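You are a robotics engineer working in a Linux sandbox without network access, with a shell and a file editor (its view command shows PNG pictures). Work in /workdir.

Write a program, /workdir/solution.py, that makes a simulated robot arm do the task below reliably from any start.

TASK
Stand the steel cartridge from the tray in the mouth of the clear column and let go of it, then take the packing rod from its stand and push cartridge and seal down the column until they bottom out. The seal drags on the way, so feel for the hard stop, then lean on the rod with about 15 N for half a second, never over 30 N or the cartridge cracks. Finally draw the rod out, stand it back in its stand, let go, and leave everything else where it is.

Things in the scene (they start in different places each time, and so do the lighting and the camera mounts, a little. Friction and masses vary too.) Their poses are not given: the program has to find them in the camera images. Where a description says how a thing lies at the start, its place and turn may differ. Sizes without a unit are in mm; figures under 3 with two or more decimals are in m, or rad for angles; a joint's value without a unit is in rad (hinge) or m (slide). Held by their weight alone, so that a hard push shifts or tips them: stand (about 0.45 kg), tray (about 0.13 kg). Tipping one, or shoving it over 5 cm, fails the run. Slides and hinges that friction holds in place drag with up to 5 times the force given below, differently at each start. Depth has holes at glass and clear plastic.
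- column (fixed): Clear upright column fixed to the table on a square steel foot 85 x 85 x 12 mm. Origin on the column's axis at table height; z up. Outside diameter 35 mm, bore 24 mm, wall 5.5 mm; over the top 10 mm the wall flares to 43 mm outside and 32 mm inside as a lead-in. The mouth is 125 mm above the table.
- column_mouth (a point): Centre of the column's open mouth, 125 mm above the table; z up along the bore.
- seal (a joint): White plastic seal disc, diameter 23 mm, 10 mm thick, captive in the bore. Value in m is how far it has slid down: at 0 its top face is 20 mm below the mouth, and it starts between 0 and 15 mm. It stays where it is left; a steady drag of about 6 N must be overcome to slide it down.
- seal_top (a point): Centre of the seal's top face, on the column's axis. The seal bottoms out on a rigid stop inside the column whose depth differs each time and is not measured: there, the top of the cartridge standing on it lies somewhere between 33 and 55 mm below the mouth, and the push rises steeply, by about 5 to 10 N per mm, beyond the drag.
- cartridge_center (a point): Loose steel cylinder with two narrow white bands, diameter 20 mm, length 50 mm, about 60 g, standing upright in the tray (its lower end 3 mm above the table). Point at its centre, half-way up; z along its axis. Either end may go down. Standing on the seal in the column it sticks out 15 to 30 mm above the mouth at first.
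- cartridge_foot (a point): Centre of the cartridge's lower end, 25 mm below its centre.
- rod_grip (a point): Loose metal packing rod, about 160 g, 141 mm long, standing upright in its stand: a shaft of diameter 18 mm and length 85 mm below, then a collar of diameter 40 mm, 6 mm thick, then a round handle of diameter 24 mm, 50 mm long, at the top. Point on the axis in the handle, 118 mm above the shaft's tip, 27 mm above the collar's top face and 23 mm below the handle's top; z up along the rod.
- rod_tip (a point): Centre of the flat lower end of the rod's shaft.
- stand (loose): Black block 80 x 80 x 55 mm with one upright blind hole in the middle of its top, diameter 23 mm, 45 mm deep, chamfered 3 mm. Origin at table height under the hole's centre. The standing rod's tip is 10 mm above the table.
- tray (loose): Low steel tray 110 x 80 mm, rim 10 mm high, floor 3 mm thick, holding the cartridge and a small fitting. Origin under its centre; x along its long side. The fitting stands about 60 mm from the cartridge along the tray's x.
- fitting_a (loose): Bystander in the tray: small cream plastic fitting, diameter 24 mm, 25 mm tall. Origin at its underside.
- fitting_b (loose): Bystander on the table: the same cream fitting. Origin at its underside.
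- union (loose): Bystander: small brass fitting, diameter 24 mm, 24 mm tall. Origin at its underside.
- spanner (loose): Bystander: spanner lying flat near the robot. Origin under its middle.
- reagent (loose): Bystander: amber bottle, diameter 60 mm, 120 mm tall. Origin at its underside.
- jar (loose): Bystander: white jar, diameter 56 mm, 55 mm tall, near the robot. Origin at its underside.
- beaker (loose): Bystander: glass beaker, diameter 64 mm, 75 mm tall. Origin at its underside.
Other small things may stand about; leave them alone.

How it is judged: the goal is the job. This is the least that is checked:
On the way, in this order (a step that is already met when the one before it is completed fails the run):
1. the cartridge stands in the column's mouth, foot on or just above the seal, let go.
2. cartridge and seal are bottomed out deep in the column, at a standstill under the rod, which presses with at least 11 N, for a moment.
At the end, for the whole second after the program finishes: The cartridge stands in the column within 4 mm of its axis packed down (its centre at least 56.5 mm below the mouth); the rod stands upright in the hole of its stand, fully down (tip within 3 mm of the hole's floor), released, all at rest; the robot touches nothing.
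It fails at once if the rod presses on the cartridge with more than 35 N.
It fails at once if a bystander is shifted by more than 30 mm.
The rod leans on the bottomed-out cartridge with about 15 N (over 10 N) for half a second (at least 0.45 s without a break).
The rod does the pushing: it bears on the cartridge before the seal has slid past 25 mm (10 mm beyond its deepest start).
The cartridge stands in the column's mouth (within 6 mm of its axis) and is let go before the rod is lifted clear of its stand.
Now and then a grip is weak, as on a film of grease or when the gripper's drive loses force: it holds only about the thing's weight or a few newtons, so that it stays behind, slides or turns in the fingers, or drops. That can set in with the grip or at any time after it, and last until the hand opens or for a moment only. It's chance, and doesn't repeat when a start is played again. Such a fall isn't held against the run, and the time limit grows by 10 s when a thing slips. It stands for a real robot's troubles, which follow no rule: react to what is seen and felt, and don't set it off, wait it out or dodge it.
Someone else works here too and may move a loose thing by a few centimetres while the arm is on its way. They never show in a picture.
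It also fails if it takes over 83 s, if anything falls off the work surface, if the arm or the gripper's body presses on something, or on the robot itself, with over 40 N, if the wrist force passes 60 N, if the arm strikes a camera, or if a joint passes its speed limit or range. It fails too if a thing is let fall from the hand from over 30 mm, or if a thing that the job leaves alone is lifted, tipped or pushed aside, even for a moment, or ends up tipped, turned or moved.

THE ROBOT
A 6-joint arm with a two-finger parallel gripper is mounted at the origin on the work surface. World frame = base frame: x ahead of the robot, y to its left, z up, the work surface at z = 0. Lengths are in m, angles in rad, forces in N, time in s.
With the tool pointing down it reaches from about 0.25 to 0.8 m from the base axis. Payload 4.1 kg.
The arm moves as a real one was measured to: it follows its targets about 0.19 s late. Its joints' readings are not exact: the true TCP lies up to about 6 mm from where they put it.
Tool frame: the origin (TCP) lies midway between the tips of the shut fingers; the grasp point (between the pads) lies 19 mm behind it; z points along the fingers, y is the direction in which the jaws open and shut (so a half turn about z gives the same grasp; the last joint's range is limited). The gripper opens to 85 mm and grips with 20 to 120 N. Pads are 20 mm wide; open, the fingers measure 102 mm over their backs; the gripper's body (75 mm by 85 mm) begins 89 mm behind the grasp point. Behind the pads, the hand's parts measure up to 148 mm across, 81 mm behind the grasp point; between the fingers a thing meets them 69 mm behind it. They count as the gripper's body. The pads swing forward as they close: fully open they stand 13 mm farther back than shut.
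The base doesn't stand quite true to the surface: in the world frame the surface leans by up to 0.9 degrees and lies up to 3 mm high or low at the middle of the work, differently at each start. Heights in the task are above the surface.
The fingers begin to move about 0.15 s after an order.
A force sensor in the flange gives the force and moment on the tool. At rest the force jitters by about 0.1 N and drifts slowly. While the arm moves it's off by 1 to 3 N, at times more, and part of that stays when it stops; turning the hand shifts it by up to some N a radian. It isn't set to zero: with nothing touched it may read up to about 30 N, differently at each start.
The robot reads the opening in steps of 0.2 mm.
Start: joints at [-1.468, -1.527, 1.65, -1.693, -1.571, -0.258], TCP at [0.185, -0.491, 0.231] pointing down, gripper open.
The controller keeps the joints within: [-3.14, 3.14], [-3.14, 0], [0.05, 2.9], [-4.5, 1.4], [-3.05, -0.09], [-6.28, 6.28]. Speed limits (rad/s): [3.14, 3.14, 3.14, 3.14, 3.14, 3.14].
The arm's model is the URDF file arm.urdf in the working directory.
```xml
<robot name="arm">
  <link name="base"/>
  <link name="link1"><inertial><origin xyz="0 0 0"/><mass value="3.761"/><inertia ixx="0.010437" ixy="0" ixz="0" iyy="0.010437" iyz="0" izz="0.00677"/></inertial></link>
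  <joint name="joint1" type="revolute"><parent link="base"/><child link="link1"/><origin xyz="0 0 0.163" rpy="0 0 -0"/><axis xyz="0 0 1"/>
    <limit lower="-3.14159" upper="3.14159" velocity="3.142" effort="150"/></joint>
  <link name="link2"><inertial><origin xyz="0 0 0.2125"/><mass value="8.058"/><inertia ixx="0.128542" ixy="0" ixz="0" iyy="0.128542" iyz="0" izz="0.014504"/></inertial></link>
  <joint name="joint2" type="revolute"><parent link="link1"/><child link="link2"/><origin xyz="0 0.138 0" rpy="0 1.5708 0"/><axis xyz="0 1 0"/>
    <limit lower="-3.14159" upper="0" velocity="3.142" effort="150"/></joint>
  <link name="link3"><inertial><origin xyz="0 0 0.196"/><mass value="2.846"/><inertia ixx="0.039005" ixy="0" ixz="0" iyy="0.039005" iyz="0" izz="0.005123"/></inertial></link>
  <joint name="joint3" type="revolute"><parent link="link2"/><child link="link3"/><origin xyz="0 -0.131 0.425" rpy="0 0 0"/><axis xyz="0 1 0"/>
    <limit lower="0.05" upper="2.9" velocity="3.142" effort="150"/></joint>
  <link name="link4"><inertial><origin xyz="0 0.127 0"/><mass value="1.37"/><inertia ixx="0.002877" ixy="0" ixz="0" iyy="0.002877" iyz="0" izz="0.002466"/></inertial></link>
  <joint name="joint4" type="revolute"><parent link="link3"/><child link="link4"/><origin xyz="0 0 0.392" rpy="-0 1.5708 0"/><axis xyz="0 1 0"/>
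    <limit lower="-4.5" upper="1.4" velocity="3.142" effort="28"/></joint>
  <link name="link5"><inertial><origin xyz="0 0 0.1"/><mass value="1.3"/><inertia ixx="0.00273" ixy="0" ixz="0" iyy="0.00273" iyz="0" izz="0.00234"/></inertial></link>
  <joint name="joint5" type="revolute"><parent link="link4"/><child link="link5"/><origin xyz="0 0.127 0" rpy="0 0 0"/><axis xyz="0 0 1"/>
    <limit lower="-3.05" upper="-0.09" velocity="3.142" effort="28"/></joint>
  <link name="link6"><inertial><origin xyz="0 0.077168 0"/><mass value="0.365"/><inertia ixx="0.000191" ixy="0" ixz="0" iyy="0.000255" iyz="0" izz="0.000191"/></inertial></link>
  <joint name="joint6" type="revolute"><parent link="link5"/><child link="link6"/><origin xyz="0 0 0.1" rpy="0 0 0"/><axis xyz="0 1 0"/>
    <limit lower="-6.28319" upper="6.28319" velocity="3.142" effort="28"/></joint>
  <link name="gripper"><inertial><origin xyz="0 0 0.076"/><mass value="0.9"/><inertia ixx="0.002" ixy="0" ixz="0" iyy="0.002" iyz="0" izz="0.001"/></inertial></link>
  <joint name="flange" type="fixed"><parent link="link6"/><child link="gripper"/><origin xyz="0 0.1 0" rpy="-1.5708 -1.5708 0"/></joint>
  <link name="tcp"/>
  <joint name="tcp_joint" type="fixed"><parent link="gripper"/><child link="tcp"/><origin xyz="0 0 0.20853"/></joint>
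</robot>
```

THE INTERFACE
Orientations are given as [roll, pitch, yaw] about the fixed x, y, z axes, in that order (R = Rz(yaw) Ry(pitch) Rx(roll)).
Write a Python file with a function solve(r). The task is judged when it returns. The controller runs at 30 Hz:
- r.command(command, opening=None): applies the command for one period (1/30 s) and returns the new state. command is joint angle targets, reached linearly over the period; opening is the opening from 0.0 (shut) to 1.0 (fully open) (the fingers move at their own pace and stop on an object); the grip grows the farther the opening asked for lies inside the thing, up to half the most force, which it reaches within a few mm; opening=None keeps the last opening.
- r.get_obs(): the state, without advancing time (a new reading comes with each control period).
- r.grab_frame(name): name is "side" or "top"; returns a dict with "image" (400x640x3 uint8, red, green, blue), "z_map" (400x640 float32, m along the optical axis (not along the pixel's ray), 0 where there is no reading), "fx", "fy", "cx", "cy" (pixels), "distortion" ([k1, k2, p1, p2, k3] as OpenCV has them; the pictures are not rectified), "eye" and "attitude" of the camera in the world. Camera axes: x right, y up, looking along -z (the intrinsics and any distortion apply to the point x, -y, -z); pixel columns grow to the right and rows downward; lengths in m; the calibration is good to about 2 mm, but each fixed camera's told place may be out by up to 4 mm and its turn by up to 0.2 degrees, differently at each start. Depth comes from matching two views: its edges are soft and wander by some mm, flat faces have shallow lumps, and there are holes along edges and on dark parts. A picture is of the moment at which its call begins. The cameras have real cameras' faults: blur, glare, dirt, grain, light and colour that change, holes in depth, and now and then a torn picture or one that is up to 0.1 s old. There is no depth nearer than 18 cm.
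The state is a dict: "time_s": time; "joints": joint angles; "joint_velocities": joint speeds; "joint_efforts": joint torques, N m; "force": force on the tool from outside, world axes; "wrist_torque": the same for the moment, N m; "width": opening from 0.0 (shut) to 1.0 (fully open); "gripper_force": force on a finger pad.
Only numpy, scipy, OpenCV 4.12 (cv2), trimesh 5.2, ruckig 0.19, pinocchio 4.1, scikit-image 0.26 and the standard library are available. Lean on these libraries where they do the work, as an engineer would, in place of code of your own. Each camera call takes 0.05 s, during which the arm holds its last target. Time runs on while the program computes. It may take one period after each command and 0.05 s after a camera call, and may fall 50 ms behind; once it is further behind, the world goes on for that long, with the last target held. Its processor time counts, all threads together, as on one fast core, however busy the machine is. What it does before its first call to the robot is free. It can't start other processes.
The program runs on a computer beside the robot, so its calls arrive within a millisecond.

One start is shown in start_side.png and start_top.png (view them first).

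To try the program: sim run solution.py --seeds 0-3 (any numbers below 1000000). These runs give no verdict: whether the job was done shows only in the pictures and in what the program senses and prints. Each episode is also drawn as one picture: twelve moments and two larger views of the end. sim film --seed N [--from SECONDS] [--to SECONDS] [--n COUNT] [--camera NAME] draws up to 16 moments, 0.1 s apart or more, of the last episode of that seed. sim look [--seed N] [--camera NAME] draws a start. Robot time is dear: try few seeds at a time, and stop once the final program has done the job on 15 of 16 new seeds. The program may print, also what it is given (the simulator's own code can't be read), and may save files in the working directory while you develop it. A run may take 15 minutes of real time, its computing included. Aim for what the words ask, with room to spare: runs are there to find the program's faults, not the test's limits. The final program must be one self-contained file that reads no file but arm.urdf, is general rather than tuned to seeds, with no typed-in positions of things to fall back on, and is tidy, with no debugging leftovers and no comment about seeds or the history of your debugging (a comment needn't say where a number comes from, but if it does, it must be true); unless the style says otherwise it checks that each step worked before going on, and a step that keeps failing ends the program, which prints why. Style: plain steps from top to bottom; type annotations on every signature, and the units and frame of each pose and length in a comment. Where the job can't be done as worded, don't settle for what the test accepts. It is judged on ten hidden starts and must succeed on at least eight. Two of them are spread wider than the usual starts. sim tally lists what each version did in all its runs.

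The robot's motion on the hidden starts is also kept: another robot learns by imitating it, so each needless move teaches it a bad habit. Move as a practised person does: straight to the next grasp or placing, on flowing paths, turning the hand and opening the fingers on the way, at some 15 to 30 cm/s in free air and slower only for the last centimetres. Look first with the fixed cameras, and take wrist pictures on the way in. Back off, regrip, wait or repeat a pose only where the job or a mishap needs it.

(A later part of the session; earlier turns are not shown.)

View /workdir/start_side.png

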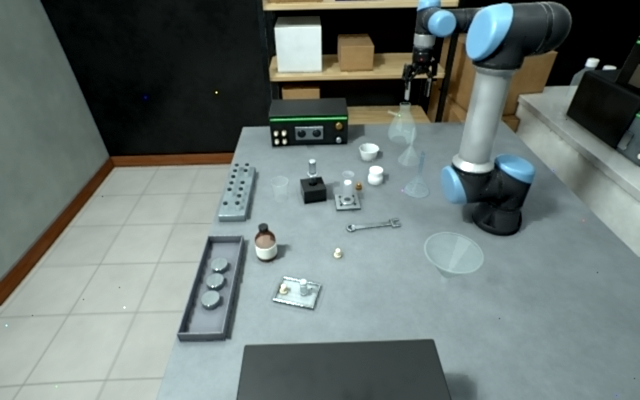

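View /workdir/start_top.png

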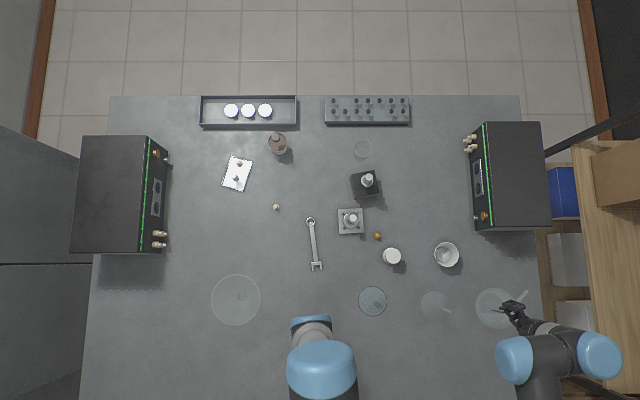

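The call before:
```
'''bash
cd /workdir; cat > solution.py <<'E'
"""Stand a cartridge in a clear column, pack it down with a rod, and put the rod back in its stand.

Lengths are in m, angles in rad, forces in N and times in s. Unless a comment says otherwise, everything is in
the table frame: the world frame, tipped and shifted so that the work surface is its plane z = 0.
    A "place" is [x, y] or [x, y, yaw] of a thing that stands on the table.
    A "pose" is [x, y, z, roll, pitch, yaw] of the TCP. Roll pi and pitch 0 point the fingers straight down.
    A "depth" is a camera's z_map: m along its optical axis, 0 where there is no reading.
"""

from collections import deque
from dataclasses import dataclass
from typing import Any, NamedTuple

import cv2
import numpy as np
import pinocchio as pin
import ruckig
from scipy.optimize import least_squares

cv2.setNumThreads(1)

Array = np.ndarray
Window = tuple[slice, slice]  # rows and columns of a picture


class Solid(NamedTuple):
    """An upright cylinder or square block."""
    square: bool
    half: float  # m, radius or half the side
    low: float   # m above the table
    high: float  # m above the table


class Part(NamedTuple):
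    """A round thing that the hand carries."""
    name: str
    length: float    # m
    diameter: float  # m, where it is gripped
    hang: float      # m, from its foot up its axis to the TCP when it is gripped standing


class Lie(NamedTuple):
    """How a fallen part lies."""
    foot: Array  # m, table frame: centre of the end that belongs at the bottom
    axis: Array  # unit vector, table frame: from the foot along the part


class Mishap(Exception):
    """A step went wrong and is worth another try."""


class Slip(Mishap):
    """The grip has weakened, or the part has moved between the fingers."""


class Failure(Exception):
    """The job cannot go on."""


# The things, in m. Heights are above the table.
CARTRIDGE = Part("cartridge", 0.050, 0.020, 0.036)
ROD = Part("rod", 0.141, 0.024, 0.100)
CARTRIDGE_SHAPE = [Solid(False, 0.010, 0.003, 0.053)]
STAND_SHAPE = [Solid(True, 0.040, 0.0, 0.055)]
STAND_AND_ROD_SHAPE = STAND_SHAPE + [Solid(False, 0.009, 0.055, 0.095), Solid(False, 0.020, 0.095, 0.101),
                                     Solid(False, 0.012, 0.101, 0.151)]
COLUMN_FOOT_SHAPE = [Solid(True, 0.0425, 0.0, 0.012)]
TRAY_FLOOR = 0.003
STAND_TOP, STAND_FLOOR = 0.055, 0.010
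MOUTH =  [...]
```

```text
seed 4: ran (31.85 s, 0.4 s of it while the program computed)
  peaks (forces smoothed over 0.04 s; joint_speed as a share of its limit): {'wrist_N': 16.96, 'joint_speed': 0.23}
  printed:
    [0.7] __init__ col [651.2 176.9] stand [ 561.9 -160.6] cart [550.8  83.8] seal 96.5
    [0.7] best_pose [  0.0 -75.0] obstr 0
    [4.3] hand_error [-4.4 -1.2 -2.2]
    [4.3] search 0.91 [0.0 0.0]
    [6.4] best_pose [  0.0 -90.0] obstr 1
    [7.7] hand_error [ 0.2 -0.5 -1.0]
    [7.7] held_foot [  0.5  -1.7 -34.6]
    [9.7] lower touch z 97.4 F [-0.8 -0.3  4.8]
    [10.0] set_down [ 0.0 -0.0  0.8]
    [12.4] hand_error [1.5 2.6 1.4]
    [12.4] search 0.88 [0.0 0.0]
    [14.5] best_pose [   0.0 -105.0] obstr 0
    [16.4] hand_error [-0.5 -5.4 -1.5]
    [16.4] held_foot [  0.1  -0.8 -95.9]
    Hard stop felt 48 mm below the mouth, after a drag of 12.1 N.
    [23.8] lean peak 19.2
    [26.7] hand_error [0.2 2.5 2.2]
    [26.7] held_foot [ -0.3  -0.5 -93.8]
    [26.7] search 0.93 [0.0 0.0]
    [29.2] lower touch z 10.9 F [-1.4  0.3  7.7]
    [29.5] set_down [ 0.5 -0.6  0.8]
    [30.6] top_of [ -0.4   8.0 151.6]
    Done: the cartridge is packed and the rod is back in its stand.
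    LOG 329606 end 30.6
seed 5: ran (26.87 s, 0.23 s of it while the program computed)
  peaks (forces smoothed over 0.04 s; joint_speed as a share of its limit): {'wrist_N': 19.42, 'joint_speed': 0.27}
  printed:
    [0.5] __init__ col [579.6  72.7] stand [681.3 190.5] cart [ 458.4 -200.7] seal 90.2
    [3.1] hand_error [-3.0  0.1  2.7]
    [3.1] search 0.80 [0.0 0.0]
    [7.1] hand_error [-0.3 -2.1 -0.2]
    [7.1] held_foot [  0.6   1.0 -26.6]
    [8.9] lower touch z 94.3 F [-2.0  0.3  7.7]
    [9.2] set_down [0.0 0.0 4.1]
    [10.9] hand_error [-1.9 -1.4 -0.7]
    [10.9] search 0.80 [0.0 0.0]
    [14.3] hand_error [4.7 5.1 0.7]
    [14.3] held_foot [  0.4  -0.9 -97.3]
    Hard stop felt 37 mm below the mouth, after a drag of 13.9 N.
    [19.7] lean peak 21.7
    [21.8] hand_error [-2.6 -3.2 -0.8]
    [21.8] held_foot [ -2.8  -1.8 -92.4]
    [21.8] search 0.87 [0.0 0.0]
    [24.2] lower touch z 10.2 F [-1.7 -0.2  7.7]
    [24.5] set_down [ 0.0 -0.0  0.0]
    [25.6] top_of [ -0.4   3.4 151.4]
    Done: the cartridge is packed and the rod is back in its stand.
    LOG 327234 end 25.6
seed 6: ran (42.03 s, 0.34 s of it while the program computed)
  peaks (forces smoothed over 0.04 s; joint_speed as a share of its limit): {'wrist_N': 21.53, 'joint_speed': 0.23}
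  printed:
    [0.6] __init__ col [526.9 -43.8] stand [588.2 154.5] cart [ 644.7 -203.2] seal 101.6
    [3.7] hand_error [-4.6 -1.0  0.5]
    [3.7] search 0.81 [-3.6  0.0]
    [5.8] best_pose [  0.0 -90.0] obstr 1
    [6.2] WEAK GRIP
    [7.2] hand_error [1.5 0.1 1.2]
    [7.2] held_foot [  1.5   3.3 -26.2]
    [10.7] lower touch z 96.0 F [-1.2  0.3  6.5]
    [11.0] set_down [ 1.6  0.0 -5.8]
    [12.9] hand_error [-1.1 -0.4 -1.0]
    [12.9] search 0.89 [0.0 0.0]
    [15.0] best_pose [  0.0 -90.0] obstr 3
    [16.4] hand_error [2.6 7.2 1.0]
    [16.4] held_foot [  1.0   1.9 -88.3]
    Hard stop felt 55 mm below the mouth, after a drag of 17.6 N.
    [34.6] lean peak 24.3
    [36.9] hand_error [-2.0 -4.9 -1.0]
    [36.9] held_foot [ -0.8  -1.0 -96.9]
    [36.9] search 0.92 [0.0 0.0]
    [39.3] lower touch z 10.4 F [-1.0  0.2  6.6]
    [39.6] set_down [ 0.0 -0.0  0.2]
    [40.7] top_of [  0.4   3.8 152.3]
    Done: the cartridge is packed and the rod is back in its stand.
    LOG 368129 end 40.7
seed 7: ran (32.06 s, 0.31 s of it while the program computed)
  peaks (forces smoothed over 0.04 s; joint_speed as a share of its limit): {'wrist_N': 21.34, 'joint_speed': 0.26}
  printed:
    [0.6] __init__ col [545.5 -26.4] stand [ 656.1 -194.9] cart [610.0 201.4] seal 99.1
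    [4.7] hand_error [-4.0 -1.0  1.8]
    [4.7] search 0.91 [0.0 0.0]
    [8.4] hand_error [1.1 0.6 0.7]
    [8.4] held_foot [  1.0   2.5 -30.3]
    [10.7] lower touch z 99.5 F [-1.2  0.4  4.6]
    [11.0] set_down [ 1.6 -2.2  0.3]
    [12.8] hand_error [-3.9  3.2 -1.4]
    [12.8] search 0.89 [0.0 0.0]
    [16.3] hand_error [ 5.0 -6.6  1.2]
    [16.3] held_foot [ -0.2   0.9 -95.6]
    Hard stop felt 42 mm below the mouth, after a drag of 14.6 N.
    [22.9] lean peak 23.4
    [25.2] hand_error [-1.8  2.0 -1.1]
    [25.2] held_foot [ -0.2   2.4 -87.7]
    [25.2] search 0.91 [-0.1  6.3]
    [26.1] lower touch z 54.7 F [-0.9  0.2  5.5]
    [27.0] lower touch z 55.1 F [-0.8  0.1  4.1]
    [29.4] lower touch z 10.3 F [-1.8  0.5  6.8]
    [29.7] set_down [ 0.0 -5.0  0.2]
    [30.8] top_of [ -3.2   7.1 151.6]
    Done: the cartridge is packed and the rod is back in its stand.
    LOG 306691 end 30.8
seed 4 drawn, picture: /workdir/pics/film_19_4.png
seed 5 drawn, picture: /workdir/pics/film_19_5.png
seed 6 drawn, picture: /workdir/pics/film_19_6.png
seed 7 drawn, picture: /workdir/pics/film_19_7.png
4 run

real	2m23.728s
user	0m0.024s
sys	0m0.019s
```

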